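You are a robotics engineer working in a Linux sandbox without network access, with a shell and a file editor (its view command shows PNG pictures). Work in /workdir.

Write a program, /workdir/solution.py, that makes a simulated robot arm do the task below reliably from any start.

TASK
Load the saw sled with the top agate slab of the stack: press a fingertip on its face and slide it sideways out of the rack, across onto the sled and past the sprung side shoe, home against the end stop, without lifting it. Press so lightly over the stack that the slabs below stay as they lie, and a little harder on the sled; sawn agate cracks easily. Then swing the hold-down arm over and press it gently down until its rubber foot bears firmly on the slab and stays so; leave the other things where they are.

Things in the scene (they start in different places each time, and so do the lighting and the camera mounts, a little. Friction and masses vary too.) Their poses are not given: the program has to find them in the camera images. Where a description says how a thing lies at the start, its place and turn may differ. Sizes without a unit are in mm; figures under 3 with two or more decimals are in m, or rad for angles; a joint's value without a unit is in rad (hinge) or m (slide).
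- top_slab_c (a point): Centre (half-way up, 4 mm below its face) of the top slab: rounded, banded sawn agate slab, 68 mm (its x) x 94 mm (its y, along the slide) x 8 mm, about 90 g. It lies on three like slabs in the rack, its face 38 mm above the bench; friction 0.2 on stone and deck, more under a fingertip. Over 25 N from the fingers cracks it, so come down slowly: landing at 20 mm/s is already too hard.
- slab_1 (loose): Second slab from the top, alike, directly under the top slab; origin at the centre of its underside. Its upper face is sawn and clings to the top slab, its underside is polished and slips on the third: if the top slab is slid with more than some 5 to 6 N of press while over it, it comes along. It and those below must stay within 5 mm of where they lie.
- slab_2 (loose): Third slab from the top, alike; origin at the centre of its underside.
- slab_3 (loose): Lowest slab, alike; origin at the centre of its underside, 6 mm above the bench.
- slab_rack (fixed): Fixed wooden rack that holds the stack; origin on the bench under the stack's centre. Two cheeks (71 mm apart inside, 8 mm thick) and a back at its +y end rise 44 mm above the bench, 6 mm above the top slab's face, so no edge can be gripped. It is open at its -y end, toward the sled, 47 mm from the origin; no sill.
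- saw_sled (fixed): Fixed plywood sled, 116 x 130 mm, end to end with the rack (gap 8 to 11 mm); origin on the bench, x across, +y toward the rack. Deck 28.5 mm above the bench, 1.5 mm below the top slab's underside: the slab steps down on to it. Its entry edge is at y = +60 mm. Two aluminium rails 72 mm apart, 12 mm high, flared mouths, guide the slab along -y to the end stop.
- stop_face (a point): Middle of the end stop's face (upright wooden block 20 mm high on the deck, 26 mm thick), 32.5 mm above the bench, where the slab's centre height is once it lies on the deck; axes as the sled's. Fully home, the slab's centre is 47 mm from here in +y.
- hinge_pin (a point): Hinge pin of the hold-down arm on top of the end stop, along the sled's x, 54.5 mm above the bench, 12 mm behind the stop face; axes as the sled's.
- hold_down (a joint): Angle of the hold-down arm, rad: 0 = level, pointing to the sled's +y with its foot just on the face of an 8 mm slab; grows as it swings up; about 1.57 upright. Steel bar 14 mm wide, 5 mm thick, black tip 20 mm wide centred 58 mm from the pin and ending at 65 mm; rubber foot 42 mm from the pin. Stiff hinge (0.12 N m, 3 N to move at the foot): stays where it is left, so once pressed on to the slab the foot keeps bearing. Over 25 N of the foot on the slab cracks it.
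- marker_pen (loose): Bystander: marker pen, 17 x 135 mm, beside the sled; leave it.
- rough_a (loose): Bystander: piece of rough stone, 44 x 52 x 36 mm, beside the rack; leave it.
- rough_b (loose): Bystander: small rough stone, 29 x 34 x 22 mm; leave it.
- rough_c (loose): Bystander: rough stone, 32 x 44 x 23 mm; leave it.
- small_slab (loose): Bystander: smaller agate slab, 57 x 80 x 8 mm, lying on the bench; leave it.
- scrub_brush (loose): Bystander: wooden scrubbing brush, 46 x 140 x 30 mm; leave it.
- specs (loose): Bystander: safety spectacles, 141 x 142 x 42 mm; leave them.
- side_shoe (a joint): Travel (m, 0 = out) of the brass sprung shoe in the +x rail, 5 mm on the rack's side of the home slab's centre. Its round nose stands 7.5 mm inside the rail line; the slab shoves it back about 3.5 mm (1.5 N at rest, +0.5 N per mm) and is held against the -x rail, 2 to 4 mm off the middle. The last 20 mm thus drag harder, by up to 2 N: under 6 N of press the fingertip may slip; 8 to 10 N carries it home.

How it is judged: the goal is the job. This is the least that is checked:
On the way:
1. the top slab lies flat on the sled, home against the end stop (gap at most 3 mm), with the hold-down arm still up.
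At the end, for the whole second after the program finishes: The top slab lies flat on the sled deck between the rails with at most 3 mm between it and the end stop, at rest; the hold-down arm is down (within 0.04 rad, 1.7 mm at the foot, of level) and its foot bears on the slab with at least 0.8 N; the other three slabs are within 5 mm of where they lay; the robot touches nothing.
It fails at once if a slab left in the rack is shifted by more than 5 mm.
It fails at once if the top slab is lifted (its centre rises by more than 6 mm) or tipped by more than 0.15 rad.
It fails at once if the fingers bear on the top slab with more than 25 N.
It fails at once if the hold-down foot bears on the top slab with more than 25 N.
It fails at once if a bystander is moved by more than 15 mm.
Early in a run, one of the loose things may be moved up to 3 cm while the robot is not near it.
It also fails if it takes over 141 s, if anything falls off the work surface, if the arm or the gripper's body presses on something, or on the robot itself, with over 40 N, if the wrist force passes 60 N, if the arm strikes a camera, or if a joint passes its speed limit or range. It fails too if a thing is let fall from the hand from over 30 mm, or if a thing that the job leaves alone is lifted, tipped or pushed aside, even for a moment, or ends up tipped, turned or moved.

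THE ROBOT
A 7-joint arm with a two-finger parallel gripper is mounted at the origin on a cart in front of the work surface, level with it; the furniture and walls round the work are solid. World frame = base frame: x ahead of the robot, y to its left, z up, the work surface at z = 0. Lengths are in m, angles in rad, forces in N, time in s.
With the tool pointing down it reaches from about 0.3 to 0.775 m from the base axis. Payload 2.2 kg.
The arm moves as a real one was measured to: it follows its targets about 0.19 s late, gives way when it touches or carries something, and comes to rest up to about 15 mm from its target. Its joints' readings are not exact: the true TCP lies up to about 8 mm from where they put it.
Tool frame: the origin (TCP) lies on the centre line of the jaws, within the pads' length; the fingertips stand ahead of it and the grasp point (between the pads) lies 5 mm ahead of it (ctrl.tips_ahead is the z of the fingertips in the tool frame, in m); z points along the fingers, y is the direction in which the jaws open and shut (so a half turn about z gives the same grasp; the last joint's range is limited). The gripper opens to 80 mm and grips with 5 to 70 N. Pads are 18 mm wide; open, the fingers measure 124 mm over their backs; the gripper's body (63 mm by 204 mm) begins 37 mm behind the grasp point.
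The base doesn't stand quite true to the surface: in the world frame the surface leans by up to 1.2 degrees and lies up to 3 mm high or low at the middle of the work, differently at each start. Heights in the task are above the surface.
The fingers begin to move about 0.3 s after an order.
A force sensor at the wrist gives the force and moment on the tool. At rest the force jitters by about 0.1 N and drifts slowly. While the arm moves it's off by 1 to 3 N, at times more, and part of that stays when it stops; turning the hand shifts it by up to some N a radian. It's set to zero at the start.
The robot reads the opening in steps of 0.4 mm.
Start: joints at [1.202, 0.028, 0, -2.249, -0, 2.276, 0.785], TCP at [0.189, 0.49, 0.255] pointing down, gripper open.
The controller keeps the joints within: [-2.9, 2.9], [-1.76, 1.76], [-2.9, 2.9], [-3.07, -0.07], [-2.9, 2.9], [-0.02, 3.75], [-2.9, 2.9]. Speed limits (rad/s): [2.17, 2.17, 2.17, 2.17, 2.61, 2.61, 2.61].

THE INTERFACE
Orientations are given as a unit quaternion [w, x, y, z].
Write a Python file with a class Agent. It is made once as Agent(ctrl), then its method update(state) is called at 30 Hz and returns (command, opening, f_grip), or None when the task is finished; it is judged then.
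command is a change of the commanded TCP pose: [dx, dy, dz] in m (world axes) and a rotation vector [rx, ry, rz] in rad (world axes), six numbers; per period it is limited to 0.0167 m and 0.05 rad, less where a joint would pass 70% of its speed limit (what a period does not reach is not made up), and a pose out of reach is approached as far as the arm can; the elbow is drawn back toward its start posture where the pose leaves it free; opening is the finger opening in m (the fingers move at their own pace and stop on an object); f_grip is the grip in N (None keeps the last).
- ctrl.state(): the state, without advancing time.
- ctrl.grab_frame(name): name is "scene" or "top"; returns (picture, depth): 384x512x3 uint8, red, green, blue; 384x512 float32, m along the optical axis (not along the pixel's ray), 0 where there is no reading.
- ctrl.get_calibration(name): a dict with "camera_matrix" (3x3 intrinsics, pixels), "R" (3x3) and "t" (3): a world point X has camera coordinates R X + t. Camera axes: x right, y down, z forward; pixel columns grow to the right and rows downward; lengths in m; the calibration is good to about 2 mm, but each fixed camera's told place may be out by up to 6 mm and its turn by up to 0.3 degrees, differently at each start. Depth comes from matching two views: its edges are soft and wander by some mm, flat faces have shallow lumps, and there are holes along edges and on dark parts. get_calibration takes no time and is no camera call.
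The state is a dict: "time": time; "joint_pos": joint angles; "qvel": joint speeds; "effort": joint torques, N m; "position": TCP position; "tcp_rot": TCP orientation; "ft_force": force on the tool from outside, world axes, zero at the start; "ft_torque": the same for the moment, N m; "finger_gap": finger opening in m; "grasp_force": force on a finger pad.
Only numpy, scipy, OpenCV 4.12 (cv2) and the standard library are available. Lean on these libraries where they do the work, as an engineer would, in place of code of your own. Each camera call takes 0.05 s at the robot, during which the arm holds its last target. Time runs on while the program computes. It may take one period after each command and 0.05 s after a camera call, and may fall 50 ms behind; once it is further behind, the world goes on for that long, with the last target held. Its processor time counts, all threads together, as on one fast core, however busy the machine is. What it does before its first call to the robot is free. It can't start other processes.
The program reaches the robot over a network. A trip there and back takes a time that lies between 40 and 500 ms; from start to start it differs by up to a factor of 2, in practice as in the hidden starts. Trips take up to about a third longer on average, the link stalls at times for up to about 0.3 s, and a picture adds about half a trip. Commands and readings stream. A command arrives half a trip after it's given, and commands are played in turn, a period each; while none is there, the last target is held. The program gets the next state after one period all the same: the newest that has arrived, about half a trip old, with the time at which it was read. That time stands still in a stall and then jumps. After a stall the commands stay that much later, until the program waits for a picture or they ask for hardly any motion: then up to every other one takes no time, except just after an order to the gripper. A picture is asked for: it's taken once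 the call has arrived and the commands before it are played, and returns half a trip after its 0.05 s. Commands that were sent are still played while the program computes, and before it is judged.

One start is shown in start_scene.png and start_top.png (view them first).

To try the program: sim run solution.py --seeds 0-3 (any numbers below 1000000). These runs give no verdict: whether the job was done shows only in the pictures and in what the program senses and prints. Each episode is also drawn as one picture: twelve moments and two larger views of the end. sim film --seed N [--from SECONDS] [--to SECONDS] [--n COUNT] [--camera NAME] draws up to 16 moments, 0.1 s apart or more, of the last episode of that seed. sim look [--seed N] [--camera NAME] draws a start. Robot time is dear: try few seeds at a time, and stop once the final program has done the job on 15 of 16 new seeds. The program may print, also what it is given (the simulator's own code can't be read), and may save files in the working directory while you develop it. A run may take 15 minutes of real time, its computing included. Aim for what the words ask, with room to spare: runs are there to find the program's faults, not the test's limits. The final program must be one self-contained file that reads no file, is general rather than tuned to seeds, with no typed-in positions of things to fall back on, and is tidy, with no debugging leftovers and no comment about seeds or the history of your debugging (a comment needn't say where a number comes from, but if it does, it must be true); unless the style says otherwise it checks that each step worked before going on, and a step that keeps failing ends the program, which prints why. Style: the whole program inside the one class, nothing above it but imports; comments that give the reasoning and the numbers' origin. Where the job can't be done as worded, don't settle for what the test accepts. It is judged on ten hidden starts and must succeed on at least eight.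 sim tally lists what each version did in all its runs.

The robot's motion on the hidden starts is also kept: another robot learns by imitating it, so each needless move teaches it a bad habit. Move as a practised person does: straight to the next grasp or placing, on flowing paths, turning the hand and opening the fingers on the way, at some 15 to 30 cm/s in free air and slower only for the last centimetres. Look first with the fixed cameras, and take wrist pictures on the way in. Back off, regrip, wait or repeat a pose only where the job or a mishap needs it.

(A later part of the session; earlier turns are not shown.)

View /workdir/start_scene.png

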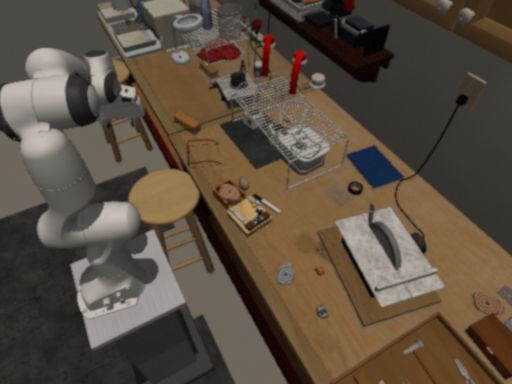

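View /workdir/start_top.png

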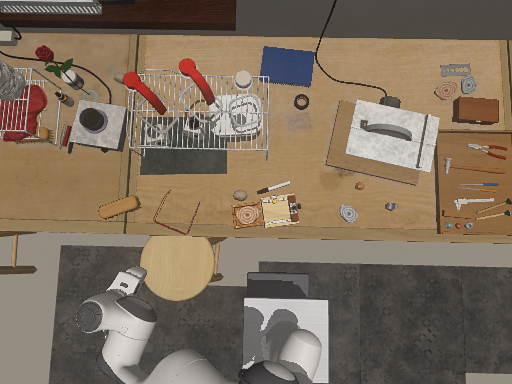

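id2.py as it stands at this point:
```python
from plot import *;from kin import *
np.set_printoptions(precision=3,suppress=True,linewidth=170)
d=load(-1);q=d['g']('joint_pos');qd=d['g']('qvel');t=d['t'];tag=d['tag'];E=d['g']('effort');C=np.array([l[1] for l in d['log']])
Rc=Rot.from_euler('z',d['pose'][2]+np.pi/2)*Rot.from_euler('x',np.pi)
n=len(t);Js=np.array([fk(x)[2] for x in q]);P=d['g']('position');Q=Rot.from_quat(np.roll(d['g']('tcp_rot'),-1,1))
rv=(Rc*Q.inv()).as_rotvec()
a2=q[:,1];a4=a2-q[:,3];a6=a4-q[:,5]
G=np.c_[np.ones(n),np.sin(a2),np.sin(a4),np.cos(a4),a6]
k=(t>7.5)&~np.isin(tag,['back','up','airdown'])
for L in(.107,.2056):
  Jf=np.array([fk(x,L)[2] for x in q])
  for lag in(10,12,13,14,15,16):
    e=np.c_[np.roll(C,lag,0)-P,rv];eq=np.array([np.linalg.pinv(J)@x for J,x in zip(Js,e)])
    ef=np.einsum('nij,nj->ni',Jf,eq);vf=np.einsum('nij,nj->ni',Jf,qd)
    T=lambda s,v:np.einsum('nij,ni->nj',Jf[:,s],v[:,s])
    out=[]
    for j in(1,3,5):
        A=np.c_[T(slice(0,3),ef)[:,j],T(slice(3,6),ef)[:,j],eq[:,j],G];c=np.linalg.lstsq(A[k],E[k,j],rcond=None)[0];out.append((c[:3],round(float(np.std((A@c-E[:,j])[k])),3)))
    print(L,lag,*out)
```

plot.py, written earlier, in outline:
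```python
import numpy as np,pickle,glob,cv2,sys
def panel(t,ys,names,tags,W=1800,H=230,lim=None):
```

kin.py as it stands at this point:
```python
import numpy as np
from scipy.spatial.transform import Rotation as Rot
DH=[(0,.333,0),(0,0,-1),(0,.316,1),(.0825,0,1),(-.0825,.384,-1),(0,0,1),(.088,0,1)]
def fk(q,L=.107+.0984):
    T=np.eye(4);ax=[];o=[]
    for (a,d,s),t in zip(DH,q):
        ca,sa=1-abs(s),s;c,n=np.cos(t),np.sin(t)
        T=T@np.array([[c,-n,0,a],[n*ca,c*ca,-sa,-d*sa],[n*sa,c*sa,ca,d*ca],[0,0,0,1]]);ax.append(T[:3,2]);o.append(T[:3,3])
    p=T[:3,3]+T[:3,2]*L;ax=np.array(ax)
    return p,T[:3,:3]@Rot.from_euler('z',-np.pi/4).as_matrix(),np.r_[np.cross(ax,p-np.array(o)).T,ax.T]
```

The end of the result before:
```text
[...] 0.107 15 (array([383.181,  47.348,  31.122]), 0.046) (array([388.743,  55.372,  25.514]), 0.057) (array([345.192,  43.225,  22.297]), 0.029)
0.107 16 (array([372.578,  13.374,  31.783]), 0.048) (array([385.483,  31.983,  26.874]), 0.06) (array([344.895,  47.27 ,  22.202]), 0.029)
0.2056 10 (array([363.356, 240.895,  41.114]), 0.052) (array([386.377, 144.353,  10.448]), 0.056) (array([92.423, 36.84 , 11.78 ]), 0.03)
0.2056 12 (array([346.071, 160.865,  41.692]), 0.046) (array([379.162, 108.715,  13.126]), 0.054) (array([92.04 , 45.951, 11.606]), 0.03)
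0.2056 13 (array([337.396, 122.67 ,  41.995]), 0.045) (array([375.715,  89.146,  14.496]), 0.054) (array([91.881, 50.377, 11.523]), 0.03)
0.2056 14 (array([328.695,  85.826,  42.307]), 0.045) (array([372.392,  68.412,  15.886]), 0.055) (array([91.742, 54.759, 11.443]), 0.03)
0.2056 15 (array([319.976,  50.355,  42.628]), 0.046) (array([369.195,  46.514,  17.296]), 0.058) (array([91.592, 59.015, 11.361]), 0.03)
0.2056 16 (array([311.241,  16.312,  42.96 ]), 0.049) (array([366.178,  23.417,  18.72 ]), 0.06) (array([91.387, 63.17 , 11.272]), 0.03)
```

```bash
cd /workdir; cat >> id2.py <<'E'
Jf=np.array([fk(x,.107)[2] for x in q]);Kq=np.array([40,30,50,25,35,25,10.])
print()
for Kr in(15,25,40):
 for lag in(11,12,13,14,15):
  e=np.c_[np.roll(C,lag,0)-P,rv];eq=np.array([np.linalg.pinv(J)@x for J,x in zip(Js,e)])
  tau=np.array([(J.T@np.diag([400]*3+[Kr]*3)@J+np.diag(Kq))@x for J,x in zip(Jf,eq)])
  print(Kr,lag,[np.std((tau[k,j]-E[k,j])-G[k]@np.linalg.lstsq(G[k],tau[k,j]-E[k,j],rcond=None)[0]).round(3) for j in(1,3,5)])
e=np.c_[np.roll(C,14,0)-P,rv];eq=np.array([np.linalg.pinv(J)@x for J,x in zip(Js,e)])
tau=np.array([(J.T@np.diag([400]*3+[15]*3)@J+np.diag(Kq))@x for J,x in zip(Jf,eq)])
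from scipy.ndimage import gaussian_filter1d as gf
W=np.c_[d['g']('ft_force'),np.zeros((n,3))];tx=gf(np.einsum('nij,ni->nj',Js,W),2,axis=0);k=t>7
cv2.imwrite('v.png',np.vstack([panel(t[k],(tau+tx)[k][:,[1,3,5]].T,list('246'),tag[k],H=450,lim=(-2.5,2.5)),panel(t[k],(tau+tx)[k][:,[0,2,4,6]].T,list('1357'),tag[k],H=300,lim=(-2,2)),panel(t[k],(E-tau-(E-tau)[300])[k][:,[1,3,5]].T,list('246'),tag[k],H=300,lim=(-3,3)),panel(t[k],gf(qd,2,axis=0)[k][:,[1,3,5]].T*1e3,list('246'),tag[k],H=300,lim=(-20,20))]))
E
python id2.py | tail -15
```

View /workdir/v.png

```text
15 11 [np.float64(0.064), np.float64(0.069), np.float64(0.03)]
15 12 [np.float64(0.054), np.float64(0.063), np.float64(0.03)]
15 13 [np.float64(0.047), np.float64(0.059), np.float64(0.03)]
15 14 [np.float64(0.045), np.float64(0.058), np.float64(0.029)]
15 15 [np.float64(0.048), np.float64(0.058), np.float64(0.029)]
25 11 [np.float64(0.063), np.float64(0.069), np.float64(0.03)]
25 12 [np.float64(0.053), np.float64(0.063), np.float64(0.03)]
25 13 [np.float64(0.047), np.float64(0.059), np.float64(0.03)]
25 14 [np.float64(0.045), np.float64(0.058), np.float64(0.029)]
25 15 [np.float64(0.048), np.float64(0.058), np.float64(0.029)]
40 11 [np.float64(0.062), np.float64(0.069), np.float64(0.03)]
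40 12 [np.float64(0.052), np.float64(0.063), np.float64(0.03)]
40 13 [np.float64(0.046), np.float64(0.059), np.float64(0.03)]
40 14 [np.float64(0.045), np.float64(0.058), np.float64(0.03)]
40 15 [np.float64(0.048), np.float64(0.058), np.float64(0.03)]
```

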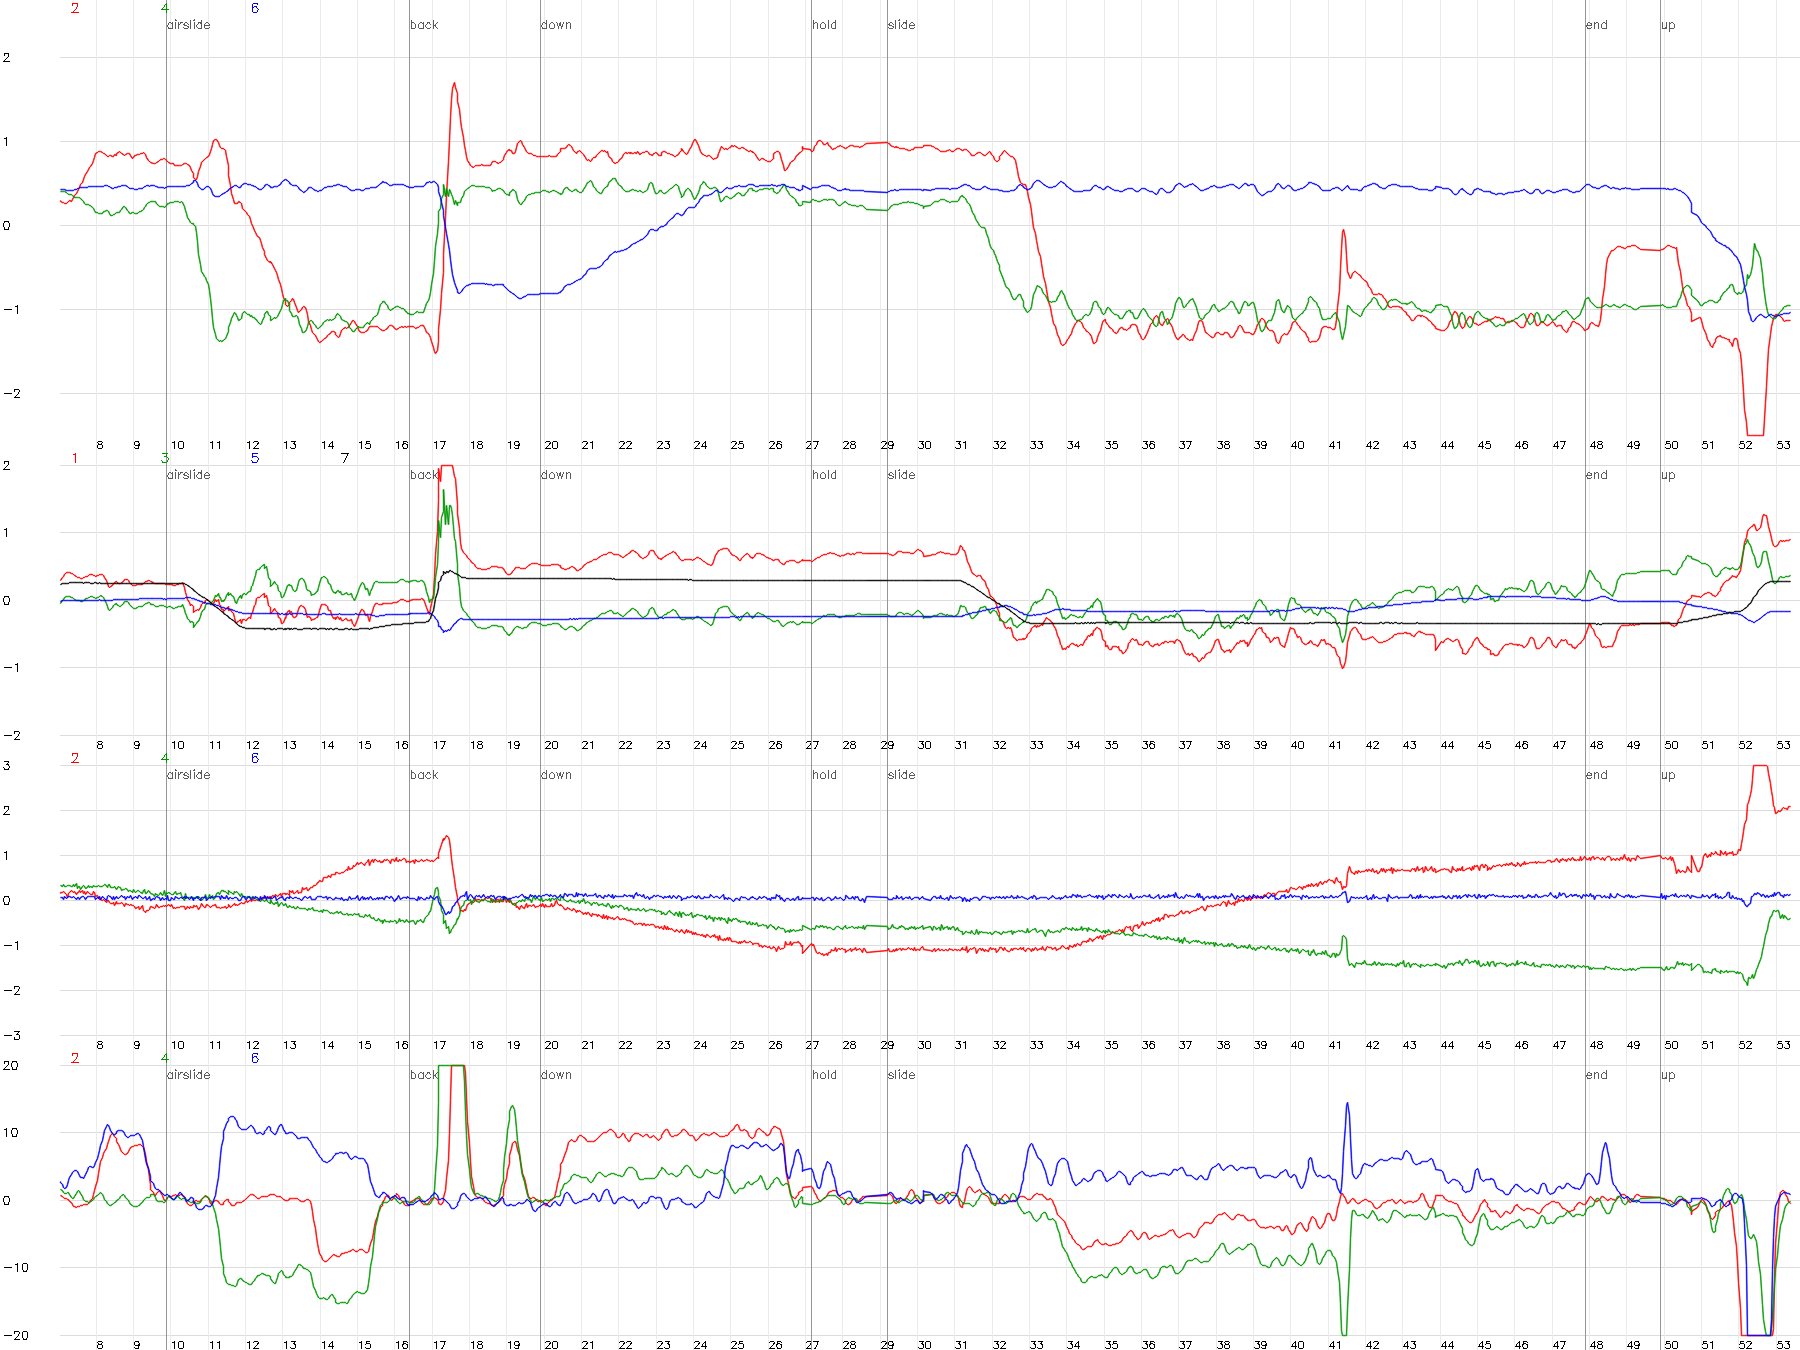

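```bash
cd /workdir; which gcc cc g++; cat > id3.py <<'E'
from plot import *;from kin import *
np.set_printoptions(precision=3,suppress=True,linewidth=170)
d=load(-1);q=d['g']('joint_pos');t=d['t'];C=np.array([l[1] for l in d['log']])
R0=Rot.from_quat(np.roll(d['log'][0][2]['tcp_rot'],-1))
Rc=Rot.from_euler('z',d['pose'][2]+np.pi/2)*Rot.from_euler('x',np.pi);rv=(Rc*R0.inv()).as_rotvec()
for k in(.01,.015,.02,.03):
    x=q[0].copy();o=[]
    for i in range(400):
        u=min(i/90,1);u=u**3*(10-15*u+6*u*u);R=Rot.from_rotvec(rv*u)*R0
        p,Rm,J=fk(x,.2054);Ji=np.linalg.pinv(J);x=x+Ji@np.r_[C[i]-p,(R*Rot.from_matrix(Rm).inv()).as_rotvec()]+k*(np.eye(7)-Ji@J)@(q[0]-x);o.append(x)
    print(k,np.array(o)[30:380:30,2])
print('meas',q[44:394:30,2])
J=fk(q[900],.219)[2];Jf=fk(q[900],.107)[2];K=Jf.T@np.diag([400]*3+[15]*3)@Jf+np.diag([40,30,50,25,35,25,10]);print((J@np.linalg.solve(K,J.T))[:3,:3]*1e3);print(np.linalg.pinv(J))
k=(t>30)&(t<49)
cv2.imwrite('v.png',np.vstack([panel(-d['p'][k,1],[d['p'][k,2]],['z'],d['tag'][k],H=400),panel(-d['p'][k,1],[d['p'][k,0]],['x'],d['tag'][k],H=300)]))
E
python id3.py
```

View /workdir/v.png

```text
0.01 [-0.104 -0.394 -0.323 -0.281 -0.248 -0.22  -0.199 -0.187 -0.182 -0.181 -0.182 -0.185]
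0.015 [-0.105 -0.391 -0.303 -0.252 -0.218 -0.192 -0.174 -0.166 -0.165 -0.167 -0.172 -0.178]
0.02 [-0.105 -0.388 -0.285 -0.23  -0.199 -0.177 -0.162 -0.157 -0.159 -0.164 -0.17  -0.177]
0.03 [-0.105 -0.383 -0.257 -0.202 -0.179 -0.163 -0.152 -0.151 -0.156 -0.162 -0.17  -0.177]
meas [-0.097 -0.328 -0.239 -0.168 -0.124 -0.09  -0.068 -0.055 -0.047 -0.042 -0.038 -0.036]
[[ 2.194 -0.006  0.684]
 [-0.006  2.241  0.068]
 [ 0.684  0.068  1.675]]
[[-0.164  1.716  0.022 -1.301 -0.117 -0.214]
 [ 1.817  0.174 -2.615 -0.017  0.169  0.   ]
 [-0.025  0.183 -0.029  1.133  0.097  0.189]
 [ 3.473  0.331 -0.55  -0.066  0.713  0.001]
 [ 0.005 -0.192 -0.032  1.369  0.116 -0.203]
 [-1.657 -0.153 -2.065  0.141 -1.539 -0.003]
 [-0.184  2.06   0.029 -1.53  -0.131 -0.855]]
which: no gcc in (/usr/local/sbin:/usr/local/bin:/usr/sbin:/usr/bin:/sbin:/bin)
which: no cc in (/usr/local/sbin:/usr/local/bin:/usr/sbin:/usr/bin:/sbin:/bin)
which: no g++ in (/usr/local/sbin:/usr/local/bin:/usr/sbin:/usr/bin:/sbin:/bin)
```

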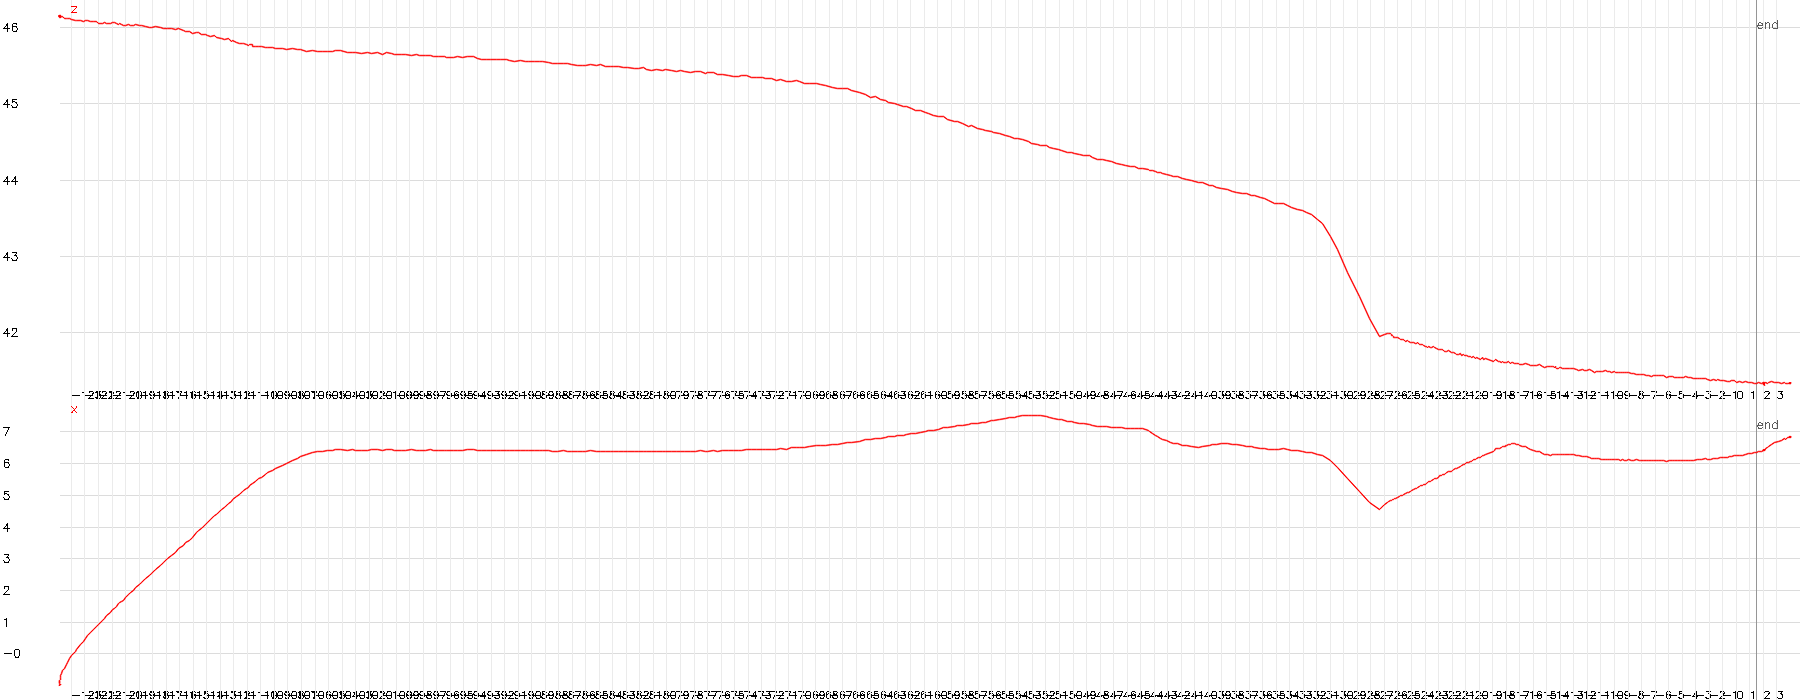

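```bash
cd /workdir; cat > solution.py <<'E'
from collections import deque

import cv2
import numpy as np
from scipy.interpolate import BSpline
from scipy.ndimage import map_coordinates
from scipy.optimize import least_squares
from scipy.spatial.transform import Rotation
from scipy.special import expit


class Agent:
    DT = 1 / 30
    MM = 1e-3
    STOP_Y = -44.0
    HOME_Y = STOP_Y + 47
    STACK_Y = 60 + 9.5 + 47
    STACK_FACE = 38.0
    HOME_FACE = 36.5
    PIN_Y, PIN_Z = STOP_Y - 12, 54.5
    BEHIND = 8.0
    LINKS = ((0, .333, 0), (0, 0, -1), (0, .316, 1), (.0825, 0, 1), (-.0825, .384, -1), (0, 0, 1), (.088, 0, 1))
    FLANGE, TCP = 0.107, 0.2054
    FLANGE_SPRING = np.diag([400., 400, 400, 15, 15, 15])
    JOINT_SPRING = np.diag([40., 30, 50, 25, 35, 25, 10])
    FRICTION = np.array([.6, 1.03, 0, .73, 0, .62, .33])
    LANDING = 0.006

    class Failed(Exception):
        pass

    def __init__(self, ctrl):
        self.ctrl = ctrl
        self.state = ctrl.state()
        self.history = deque(maxlen=60)
        self.cal = {name: ctrl.get_calibration(name) for name in ("top", "scene")}
        self.rot = Rotation.from_quat(np.roll(self.state["tcp_rot"], -1))
        self.sent = (self.state["position"].copy(), self.rot)
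        self.q = self.state["joint_pos"].copy()
        self.ref = self.tip_world()
        self.drag = np.zeros(7)
        self.bias = np.zeros(3)
        self.tag = 'look'
        self.steps = self.job()

    def update(self, state):
        self.state = state
        try:
            return next(self.steps), 0.0, 20.0
        except self.Failed as why:
            print("Stopped:", why)
        except StopIteration:
            pass
        return None

    def job(self):
        self.locate()
        yield from self.fly_to_stack()
        yield from self.land(self.STACK_FACE)
        yield from self.slide()
        yield from self.go_behind_arm()
        yield from self.swing_arm()

    # ---- frames
    def to_world(self, point):
        return self.origin + self.axes @ np.asarray(point, float) * self.MM

    def to_sled(self, point):
        return (point - self.origin) @ self.axes / self.MM

    def tip_world(self):
        rot = Rotation.from_quat(np.roll(self.state["tcp_rot"], -1))
        return self.state["position"] + rot.apply([0, 0, self.ctrl.tips_ahead])

    def tip(self):
        return self.to_sled(self.tip_world())

    def force(self):
        return self.state["ft_force"] @ self.axes - self.bias

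    # ---- vision
    def rays(self, name, pixels):
        cal = self.cal[name]
        rays = np.c_[pixels, np.ones(len(pixels))] @ np.linalg.inv(cal["camera_matrix"]).T @ cal["R"]
        return -cal["R"].T @ cal["t"], rays

    def project(self, name, pose, points):
        cal = self.cal[name]
        world = Rotation.from_euler("z", pose[2]).apply(points) * self.MM + [pose[0], pose[1], 0]
        image = (world @ cal["R"].T + cal["t"]) @ cal["camera_matrix"].T
        return image[:, :2] / image[:, 2:]

    def locate(self):
        top, depth = self.ctrl.grab_frame("top")
        self.pictures = {"top": top, "scene": self.ctrl.grab_frame("scene")[0]}
        rough = self.match_heights(depth)
        self.seen = {name: self.fit_colours(name, picture, rough) for name, picture in self.pictures.items()}
        x, y, yaw = np.mean(list(self.seen.values()), axis=0)
        self.origin = np.array([x, y, 0])
        self.axes = Rotation.from_euler("z", yaw).as_matrix()
        self.arm_angle = self.find_arm_angle(self.pictures)

    def match_heights(self, depth):
        rows, cols = np.nonzero(depth)
        eye, rays = self.rays("top", np.c_[cols, rows])
        points = eye + rays * depth[rows, cols, None]
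        points = points[np.all((points > [.25, -.6, -.05]) & (points < [.85, .6, .2]), axis=1)]
        basis = np.c_[points[:, :2], np.ones(len(points))]
        plane = np.array([0, 0, np.median(points[:, 2])])
        for tolerance in (.015, .008, .005, .005):
            bench = abs(points[:, 2] - basis @ plane) < tolerance
            plane = np.linalg.lstsq(basis[bench], points[bench, 2], rcond=None)[0]
        height = np.clip((points[:, 2] - basis @ plane) / self.MM, 0, 60)
        cell, corner, half = .004, np.array([.15, -.7]), 37
        index = tuple(np.round((points[:, :2] - corner) / cell).astype(int).T)
        total, count = np.zeros((2, 200, 350), np.float32)
        np.add.at(total, index, height)
        np.add.at(count, index, 1)
        heights = cv2.GaussianBlur(total, (0, 0), .8) / (cv2.GaussianBlur(count, (0, 0), .8) + .01)
        gx, gy = (np.indices((2 * half + 1,) * 2) - half) * cell / self.MM
        best = (np.inf,)
        for yaw in np.radians(np.arange(-180, 180, 5)):
            c, s = np.cos(yaw), np.sin(yaw)
            x, y = c * gx + s * gy, c * gy - s * gx + 50
            model = np.zeros(x.shape, np.float32)
            for x0, x1, y0, y1, z in ((-58, 58, -70, 60, 28.5), (36, 46, -44, 55, 40), (-46, -36, -44, 55, 40),
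                                      (-50, 50, -70, -44, 48.5), (-8, 8, -64, -48, 60), (-43, 43, 70, 172, 36)):
                model[(x > x0) & (x < x1) & (y > y0) & (y < y1)] = z
            mask = ((abs(x) < 70) & (y > -85) & (y < 185)).astype(np.float32)
            misfit = cv2.matchTemplate(heights, model, cv2.TM_SQDIFF, mask=mask) / mask.sum()
            at = np.unravel_index(misfit.argmin(), misfit.shape)
            if misfit[at] < best[0]:
                best = (misfit[at], *(corner + (np.array(at) + half) * cell - .05 * np.array([-s, c])), yaw)
        if best[0] > 14 ** 2:
            raise self.Failed("the sled and rack are not to be seen")
        return np.array(best[1:])

    def fit_colours(self, name, picture, rough):
        outline = self.project(name, rough, [(-66, -78, 35), (66, -78, 35), (66, 180, 35), (-66, 180, 35)])
        region = cv2.fillConvexPoly(np.zeros(picture.shape[:2], np.uint8), np.round(outline).astype(np.int32), 1)
        rows, cols = np.nonzero(region)
        colours = picture[rows, cols].astype(float)
        eye, rays = self.rays(name, np.c_[cols, rows])
        slopes = rays[:, :2] / rays[:, 2:]
        blur = {"top": 1.2, "scene": 1.8}[name]
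        unit = np.array([.001, .001, .01])

        def residual(change):
            pose = rough + change[:3] * unit
            turn = Rotation.from_euler("z", pose[2]).as_matrix()[:2, :2]

            def hit(z):
                return ((eye[:2] + slopes * (z * self.MM - eye[2]) - pose[:2]) @ turn / self.MM).T

            def box(x0, x1, y0, y1, z):
                x, y = hit(z)
                return expit(np.minimum(x - x0, x1 - x) / blur) * expit(np.minimum(y - y0, y1 - y) / blur)

            def oval(cx, cy, a, b, z):
                x, y = hit(z)
                return expit((1 - np.hypot((x - cx) / a, (y - cy) / b)) * a / blur)

            sx, sy = change[3], self.STACK_Y + change[4]
            parts = (box(-9, 9, -70, -45, 100), box(-8, 8, -64, -48, 70), box(-20, 20, -67, -45, 52),
                     box(-50, 50, -70, -44, 48.5), box(-50, 50, -70, -44, 38), oval(36.5, 8, 8, 8, 40),
                     box(-47, -36, -41, 55, 38) + box(36, 47, -41, 55, 38) + box(47, 56, -3, 19, 38),
                     oval(sx, sy, 34, 47, 38), box(sx - 43.5, sx + 43.5, sy - 47, sy + 57, 41),
                     box(-58, 58, -70, 60, 28.5), box(-58, 58, -70, 60, 14))
            shares, uncovered = [], np.ones(len(rows))
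            for part in parts:
                shares.append(np.minimum(part, 1) * uncovered)
                uncovered = uncovered - shares[-1]
            shares = np.array(shares + [uncovered]).T
            paint = np.linalg.solve(shares.T @ shares + 1e-3 * np.eye(shares.shape[1]), shares.T @ colours)
            return (shares @ paint - colours).ravel()

        fit = least_squares(residual, np.zeros(5), loss="soft_l1", f_scale=15, x_scale=3, xtol=1e-2, max_nfev=20)
        return rough + fit.x[:3] * unit

    def on_arm(self, angle, along, above, across=0.0):
        c, s = np.cos(angle), np.sin(angle)
        return np.array([across, self.PIN_Y + along * c - above * s, self.PIN_Z + along * s + above * c])

    def find_arm_angle(self, pictures):
        angles = np.arange(1.1, 2.2, .02)
        spots = [(r, 0, x) for r in (53, 58, 63) for x in (-7, 0, 7)] + [(42, -13, x) for x in (-3, 0, 3)]
        points = np.array([self.on_arm(angle, *spot) for angle in angles for spot in spots])
        light = 0
        for name, picture in pictures.items():
            values = map_coordinates(picture.max(axis=2).astype(float), self.project(name, self.seen[name], points).T[::-1], order=1)
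            light = light + values.reshape(len(angles), -1).mean(axis=1)
        return angles[np.argmin(light)]

    # ---- arm
    def kinematics(self, q):
        frame, axes, origins = np.eye(4), [], []
        for (a, d, twist), angle in zip(self.LINKS, q):
            c, s, flat = np.cos(angle), np.sin(angle), 1 - abs(twist)
            frame = frame @ np.array([[c, -s, 0, a], [s * flat, c * flat, -twist, -d * twist],
                                      [s * twist, c * twist, flat, d * flat], [0, 0, 0, 1]])
            axes.append(frame[:3, 2])
            origins.append(frame[:3, 3])
        axes = np.array(axes)
        tip, flange = (frame[:3, 3] + frame[:3, 2] * reach for reach in (self.TCP + self.ctrl.tips_ahead, self.FLANGE))
        jac, jac_flange = (np.r_[np.cross(axes, point - np.array(origins)).T, axes.T] for point in (tip, flange))
        rot = Rotation.from_matrix(frame[:3, :3]) * Rotation.from_euler("z", -np.pi / 4)
        return tip, rot, jac, jac_flange.T @ self.FLANGE_SPRING @ jac_flange + self.JOINT_SPRING

    def servo(self, point, push=(0, 0, 0)):
        goal = self.to_world(point)
        tip, rot, jac, spring = self.kinematics(self.q)
        inverse = np.linalg.pinv(jac)
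        dq = inverse @ np.r_[goal - tip, (self.rot * rot.inv()).as_rotvec()]
        dq -= .045 * self.q[2] * (np.eye(7) - inverse @ jac)[:, 2]
        self.q += dq
        stride = np.linalg.norm(goal - self.ref)
        if stride > 1e-6:
            self.drag += .25 * (self.FRICTION * np.tanh(dq / stride / .12) - self.drag)
        self.ref = goal
        lead = jac @ np.linalg.solve(spring, self.drag + jac[:3].T @ self.axes @ push)
        rot = Rotation.from_rotvec(lead[3:]) * self.rot
        tcp = goal + lead[:3] - rot.apply([0, 0, self.ctrl.tips_ahead])
        command = np.r_[tcp - self.sent[0], (rot * self.sent[1].inv()).as_rotvec()]
        self.sent = (tcp, rot)
        return command

    def give(self, force):
        _, _, jac, spring = self.kinematics(self.q)
        return jac[:3] @ np.linalg.solve(spring, jac[:3].T @ self.axes @ force) @ self.axes / self.MM

    def here(self):
        return self.to_sled(self.ref)

    def pace(self, points, speed, start=0.0, end=0.0, accel=500.0):
        run = np.r_[0, np.cumsum(np.linalg.norm(np.diff(points, axis=0), axis=1))]
        v = np.minimum(speed, np.sqrt(np.minimum(start ** 2 + 2 * accel * run, end ** 2 + 2 * accel * (run[-1] - run))))
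        times = np.r_[0, np.cumsum(np.diff(run) / ((v[1:] + v[:-1]) / 2))]
        ticks = np.linspace(0, times[-1], int(np.ceil(times[-1] / self.DT)) + 1)[1:]
        return np.array([np.interp(ticks, times, axis) for axis in points.T]).T

    def curve(self, *corners):
        controls = np.array([self.here(), *corners])
        degree = min(3, len(corners))
        knots = np.r_[[0] * degree, np.linspace(0, 1, len(controls) - degree + 1), [1] * degree]
        return BSpline(knots, controls, degree)(np.linspace(0, 1, 600))

    # ---- steps
    def fly_to_stack(self):
        self.tag = 'fly'
        over = np.array([0, self.STACK_Y + self.BEHIND, self.STACK_FACE + 18])
        start, first = self.here(), self.rot
        turns = [(Rotation.from_matrix(self.axes) * Rotation.from_euler("xz", [np.pi, side * np.pi / 2]) * first.inv()).as_rotvec()
                 for side in (1, -1)]
        turn = min(turns, key=np.linalg.norm)
        path = self.pace(self.curve((start + over) / 2 + [0, 0, 45], over + [0, 0, 90], over + [0, 0, 25], over), 280, end=6, accel=400)
        for i, point in enumerate(path):
            u = min(1, (i + 1) / len(path) / .85)
            self.rot = Rotation.from_rotvec(turn * u * u * (3 - 2 * u)) * first
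            yield self.servo(point)

    def land(self, face):
        self.tag = 'land'
        point = self.here()
        calm, recent = [], deque(maxlen=3)
        while True:
            if point[2] < face - 22:
                raise self.Failed("no slab under the fingertip")
            point[2] -= self.LANDING / self.MM * self.DT
            yield self.servo(point)
            recent.append(self.force())
            press = np.mean(recent, axis=0)[2]
            if np.abs(self.state["qvel"][[1, 3]]).max() < .04 and self.tip()[2] < face + 22:
                calm.append(self.force())
            zero = np.median(calm[-30:-5], axis=0) if len(calm) > 10 else None
            if press > 5 or (zero is not None and press - zero[2] > 1.2):
                break
        if zero is not None:
            self.bias = self.bias + zero
        self.tag = 'settle'
        self.touch_picture = self.ctrl.grab_frame("scene")[0]
        forces = []
        for _ in range(6):
            yield self.servo(point)
            forces.append(self.force())
        self.ref = self.to_world(point + self.give(np.mean(forces[-3:], axis=0)))
        self.q += np.linalg.pinv(self.kinematics(self.q)[2]) @ np.r_[self.ref - self.to_world(point), 0, 0, 0]

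    def slide(self):
        self.tag = 'slide'
        start, point = self.tip(), self.here()
        first = point.copy()
        def press(travel):
            return np.interp(travel, (62, 82, 92, 99), (2.7, 5, 5.5, 9))
        trim, travel, speed = np.zeros(3), 0.0, 0.0
        felt = self.force()
        heights = deque(maxlen=9)
        end, stepped = 122, None
        while travel < end:
            tip = self.tip()
            done = start[1] - tip[1]
            felt += .3 * (self.force() - felt)
            heights.append(tip[2])
            if stepped is None and done > 80 and heights[0] - heights[-1] > .7:
                stepped = done
                end = stepped + 19 + 8
                print('step at', done)
            wanted = np.interp(travel, (70, 88), (15, 9))
            speed += np.clip(wanted - speed, -.6, .6)
            travel += speed * self.DT
            trim[2] += .7 * np.clip(press(done) - felt[2], -3, 3) * self.DT
            trim[0] += 1.0 * felt[0] * self.DT
            load = press(travel)
            drag = .2 * (load + .9) + np.interp(travel, (82, 90), (0, 1.2))
            point = first + [trim[0] - np.interp(travel, (82, 104), (0, 2)), -travel, np.mean(heights) - start[2]]
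            yield self.servo_slide(point, (0, -drag, -load - trim[2]))
        self.tag = 'home'
        for _ in range(15):
            yield self.servo_slide(point, (0, -drag, -load - trim[2]))
        self.face = self.tip()[2]
        self.held = np.array((0, -drag, -load - trim[2]))

    def servo_slide(self, point, push):
        return self.servo(point, push)

    def go_behind_arm(self):
        self.tag = 'lift'
        point = self.here()
        for u in np.linspace(0, 1, 12)[1:]:
            yield self.servo(point + [0, 3 * u, 2 * u], self.held * (1 - u))
        self.lift = self.face - self.HOME_FACE
        up = np.array([0, 0, self.lift])
        x, y, z = self.here()
        tipy = self.on_arm(self.arm_angle, 65, 4)[1]
        behind = min(tipy, self.PIN_Y) - 9 - 14
        top = self.PIN_Z + 65 + 18 + self.lift
        self.tag = 'over'
        for point in self.pace(self.curve((x, y + 2, z + 20), (0, y + 4, top), (0, y - 25, top + 3), (0, behind, top + 3)), 200, start=5):
            yield self.servo(point)
        self.tag = 'check'
        self.ctrl.grab_frame("top"); self.ctrl.grab_frame("scene")
        self.behind = behind

    def swing_arm(self):
        self.tag = 'swing'
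        up = np.array([0, 9 * -1, self.lift])
        def spot(angle):
            return self.on_arm(angle, np.interp(angle, (0.3, 1.2), (58, 49)), 3.5) + up
        entry = spot(np.pi / 2)
        low = np.array([0, self.behind, entry[2]])
        lead_in = self.curve(low + [0, -3, 15], low + [0, -3, 0], low + [0, 6, 0])
        arc = np.array([spot(a) for a in np.linspace(np.pi / 2, .12, 300)])
        points = np.r_[lead_in, np.linspace(lead_in[-1], arc[0], 50)[1:-1], arc]
        speeds = np.r_[np.interp(np.arange(600), (300, 599), (120, 35)), np.full(48, 35), np.interp(np.arange(300), (0, 60), (35, 55))]
        for point in self.pace(points, speeds, end=6, accel=300):
            angle = np.arctan2(point[2] - up[2] - self.PIN_Z, point[1] - up[1] - self.PIN_Y)
            push = 2.2 * np.interp(angle, (1.5, 1.8), (1, 0)) * np.array([0, np.sin(angle), -np.cos(angle)])
            yield self.servo(point, push)
        self.tag = 'press'
        felt = self.force()
        while felt[2] < 6:
            if point[2] < spot(0)[2] - 15:
                raise self.Failed("the hold-down arm is not under the fingertip")
            point = point - [0, 0, 5 * self.DT]
            yield self.servo(point, push)
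            felt += .4 * (self.force() - felt)
        for _ in range(12):
            yield self.servo(point, push)
        print('arm', self.arm_angle, 'lift', self.lift, 'level err', self.tip()[2] - spot(0)[2], self.force())
        self.tag = 'leave'
        path = self.pace(self.curve(point + [0, 0, 45]), 150, accel=300)
        for i, point in enumerate(path):
            yield self.servo(point, push * max(0, 1 - i / 6))
        for _ in range(10):
            yield self.servo(point)
E
cat > wrap.txt <<'E'

import pickle, time
_A=Agent
class _C:
    def __init__(s,c,a): s.c=c;s.a=a;s.tips_ahead=c.tips_ahead
    def state(s): return s.c.state()
    def get_calibration(s,n): return s.c.get_calibration(n)
    def grab_frame(s,n):
        f=s.c.grab_frame(n);s.a.pics.append((n,s.a.cur(),f,s.c.state()));return f
class Agent(_A):
    def __init__(s,c):
        s.log=[];s.pics=[];s.post=None;s.refs=[];_A.__init__(s,_C(c,s))
    def cur(s):
        if s.post is not None: return 'post'
        g=s.steps;n='job'
        if g.gi_running: return 'pic'
        while getattr(g,'gi_yieldfrom',None) is not None: g=g.gi_yieldfrom;n=g.__name__
        return getattr(s,'tag',n)
    def look(s):
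        s.ctrl.grab_frame('scene')
        for p in s.pace(s.curve(s.here()+[0,0,80],s.here()+[-60,-190,110]),300): yield s.servo(p)
        for i in range(8): yield s.servo(p)
        s.ctrl.grab_frame('top');s.ctrl.grab_frame('scene')
    def update(s,st):
        if s.post is None:
            r=_A.update(s,st)
            if r is not None:
                s.log.append((s.cur(),s.sent[0].copy(),st));s.refs.append((s.ref.copy(),s.sent[1].as_quat(),s.drag.copy(),s.bias.copy()));return r
            print('finished at %.1f'%st['time']);s.post=s.look() if POST else iter(())
        s.state=st
        try: return next(s.post),0.,20.
        except StopIteration:
            pose=np.mean(list(s.seen.values()),0)
            pickle.dump(dict(log=s.log,refs=s.refs,pics=s.pics,cal=s.cal,pose=pose,seen=s.seen,arm=s.arm_angle),open('/workdir/data/e_%d.pkl'%(time.time()*1000),'wb'))
E
cat > go.sh <<'E'
(cat solution.py; echo "POST=${2:-1}"; cat wrap.txt) > dev.py; sim run dev.py --seeds $1
E
cat > t0.py <<'E'
import pickle,glob,time,numpy as np
from solution import Agent
class C:
    tips_ahead=.0136
    def __init__(s,d):s.d=d
    def state(s):return s.d['state']
    def get_calibration(s,n):return s.d[n+'_cal']
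    def grab_frame(s,n):return s.d[n][0]
for f in sorted(glob.glob('data/g_*')):
    a=Agent(C(pickle.load(open(f,'rb'))));t=time.time();a.locate();print(a.seen,a.arm_angle,time.time()-t)
    t=time.time();c=np.array(list(a.fly_to_stack()));print(len(c),abs(c).max(0),(time.time()-t)/len(c),a.q.round(2))
E
python t0.py
```

```text
{'top': array([ 0.48195289, -0.05882128, -0.28769246]), 'scene': array([ 0.4769522 , -0.05924219, -0.2833999 ])} 1.8600000000000008 0.45470380783081055
85 [0.00618307 0.00731401 0.00543553 0.00397764 0.00093118 0.00474026] 0.0003001886255600873 [ 0.31  0.41 -0.17 -2.32  0.17  2.72 -0.5 ]
{'top': array([ 0.4929826 , -0.01651712,  0.26890889]), 'scene': array([ 0.49895129, -0.02558433,  0.26596977])} 1.5800000000000005 0.5374155044555664
79 [0.00582026 0.00745265 0.00560538 0.00397721 0.00093215 0.01420599] 0.0003110094915462446 [ 0.42  0.32 -0.18 -2.47  0.17  2.79 -0.96]
{'top': array([ 0.5100541 , -0.07357693,  0.03121734]), 'scene': array([ 0.50722732, -0.07594697,  0.05012752])} 1.7400000000000007 0.4956624507904053
86 [0.00592905 0.00739299 0.0053849  0.00397752 0.00093179 0.00837773] 0.0002905019493990166 [ 0.3   0.38 -0.18 -2.36  0.17  2.74 -0.85]
{'top': array([ 0.5018806 ,  0.01651477, -0.26412526]), 'scene': array([ 0.49425481,  0.01765118, -0.26146564])} 1.8800000000000008 0.4479048252105713
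80 [0.00695907 0.00658023 0.00558105 0.00397664 0.0009308  0.00411023] 0.00028293728828430174 [ 0.41  0.46 -0.14 -2.22  0.14  2.67 -0.37]
```

```bash
cd /workdir; python - <<'E'
s=open('solution.py').read()
s=s.replace("def servo(self, point, push=(0, 0, 0)):","def servo(self, point, push=(0, 0, 0), heading=None):")
s=s.replace("""        if stride > 1e-6:
            self.drag += .25 * (self.FRICTION * np.tanh(dq / stride / .12) - self.drag)
""","""        if heading is not None:
            dq, stride = inverse[:, :3] @ self.axes @ heading, 1.0
        if stride > 1e-6:
            self.drag += .25 * (self.FRICTION * np.tanh(dq / stride / .12) - self.drag)
""")
s=s.replace("return self.servo(point, push)\n","return self.servo(point, push, (0, -1, -.015))\n")
open('solution.py','w').write(s)
E
sh go.sh 0-1; python plot.py -2 3 99; mv v.png w.png; python plot.py -1 3 99
```

View /workdir/w.png

View /workdir/v.png

```text
seed 0: ran (32.17 s, 0.49 s of it while the program computed)
  peaks (forces smoothed over 0.04 s; joint_speed as a share of its limit): {'wrist_N': 10.95, 'joint_speed': 0.29}
  printed:
    step at 92.80308669312956
    arm 1.8600000000000008 lift 4.821207812475059 level err -0.9968157622637079 [-3.9368543  -3.64058096  7.83184998]
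    finished at 27.4
seed 1: ran (33.57 s, 0.55 s of it while the program computed)
  peaks (forces smoothed over 0.04 s; joint_speed as a share of its limit): {'wrist_N': 12.4, 'joint_speed': 0.39}
  printed:
    step at 103.0956331970974
    arm 1.5800000000000005 lift 5.136221104673844 level err -1.0493512976217048 [-3.0812402  -4.55968979  7.80383847]
    finished at 28.7
seed 0 drawn, picture: /workdir/pics/film_7_0.png
seed 1 drawn, picture: /workdir/pics/film_7_1.png
2 run
```

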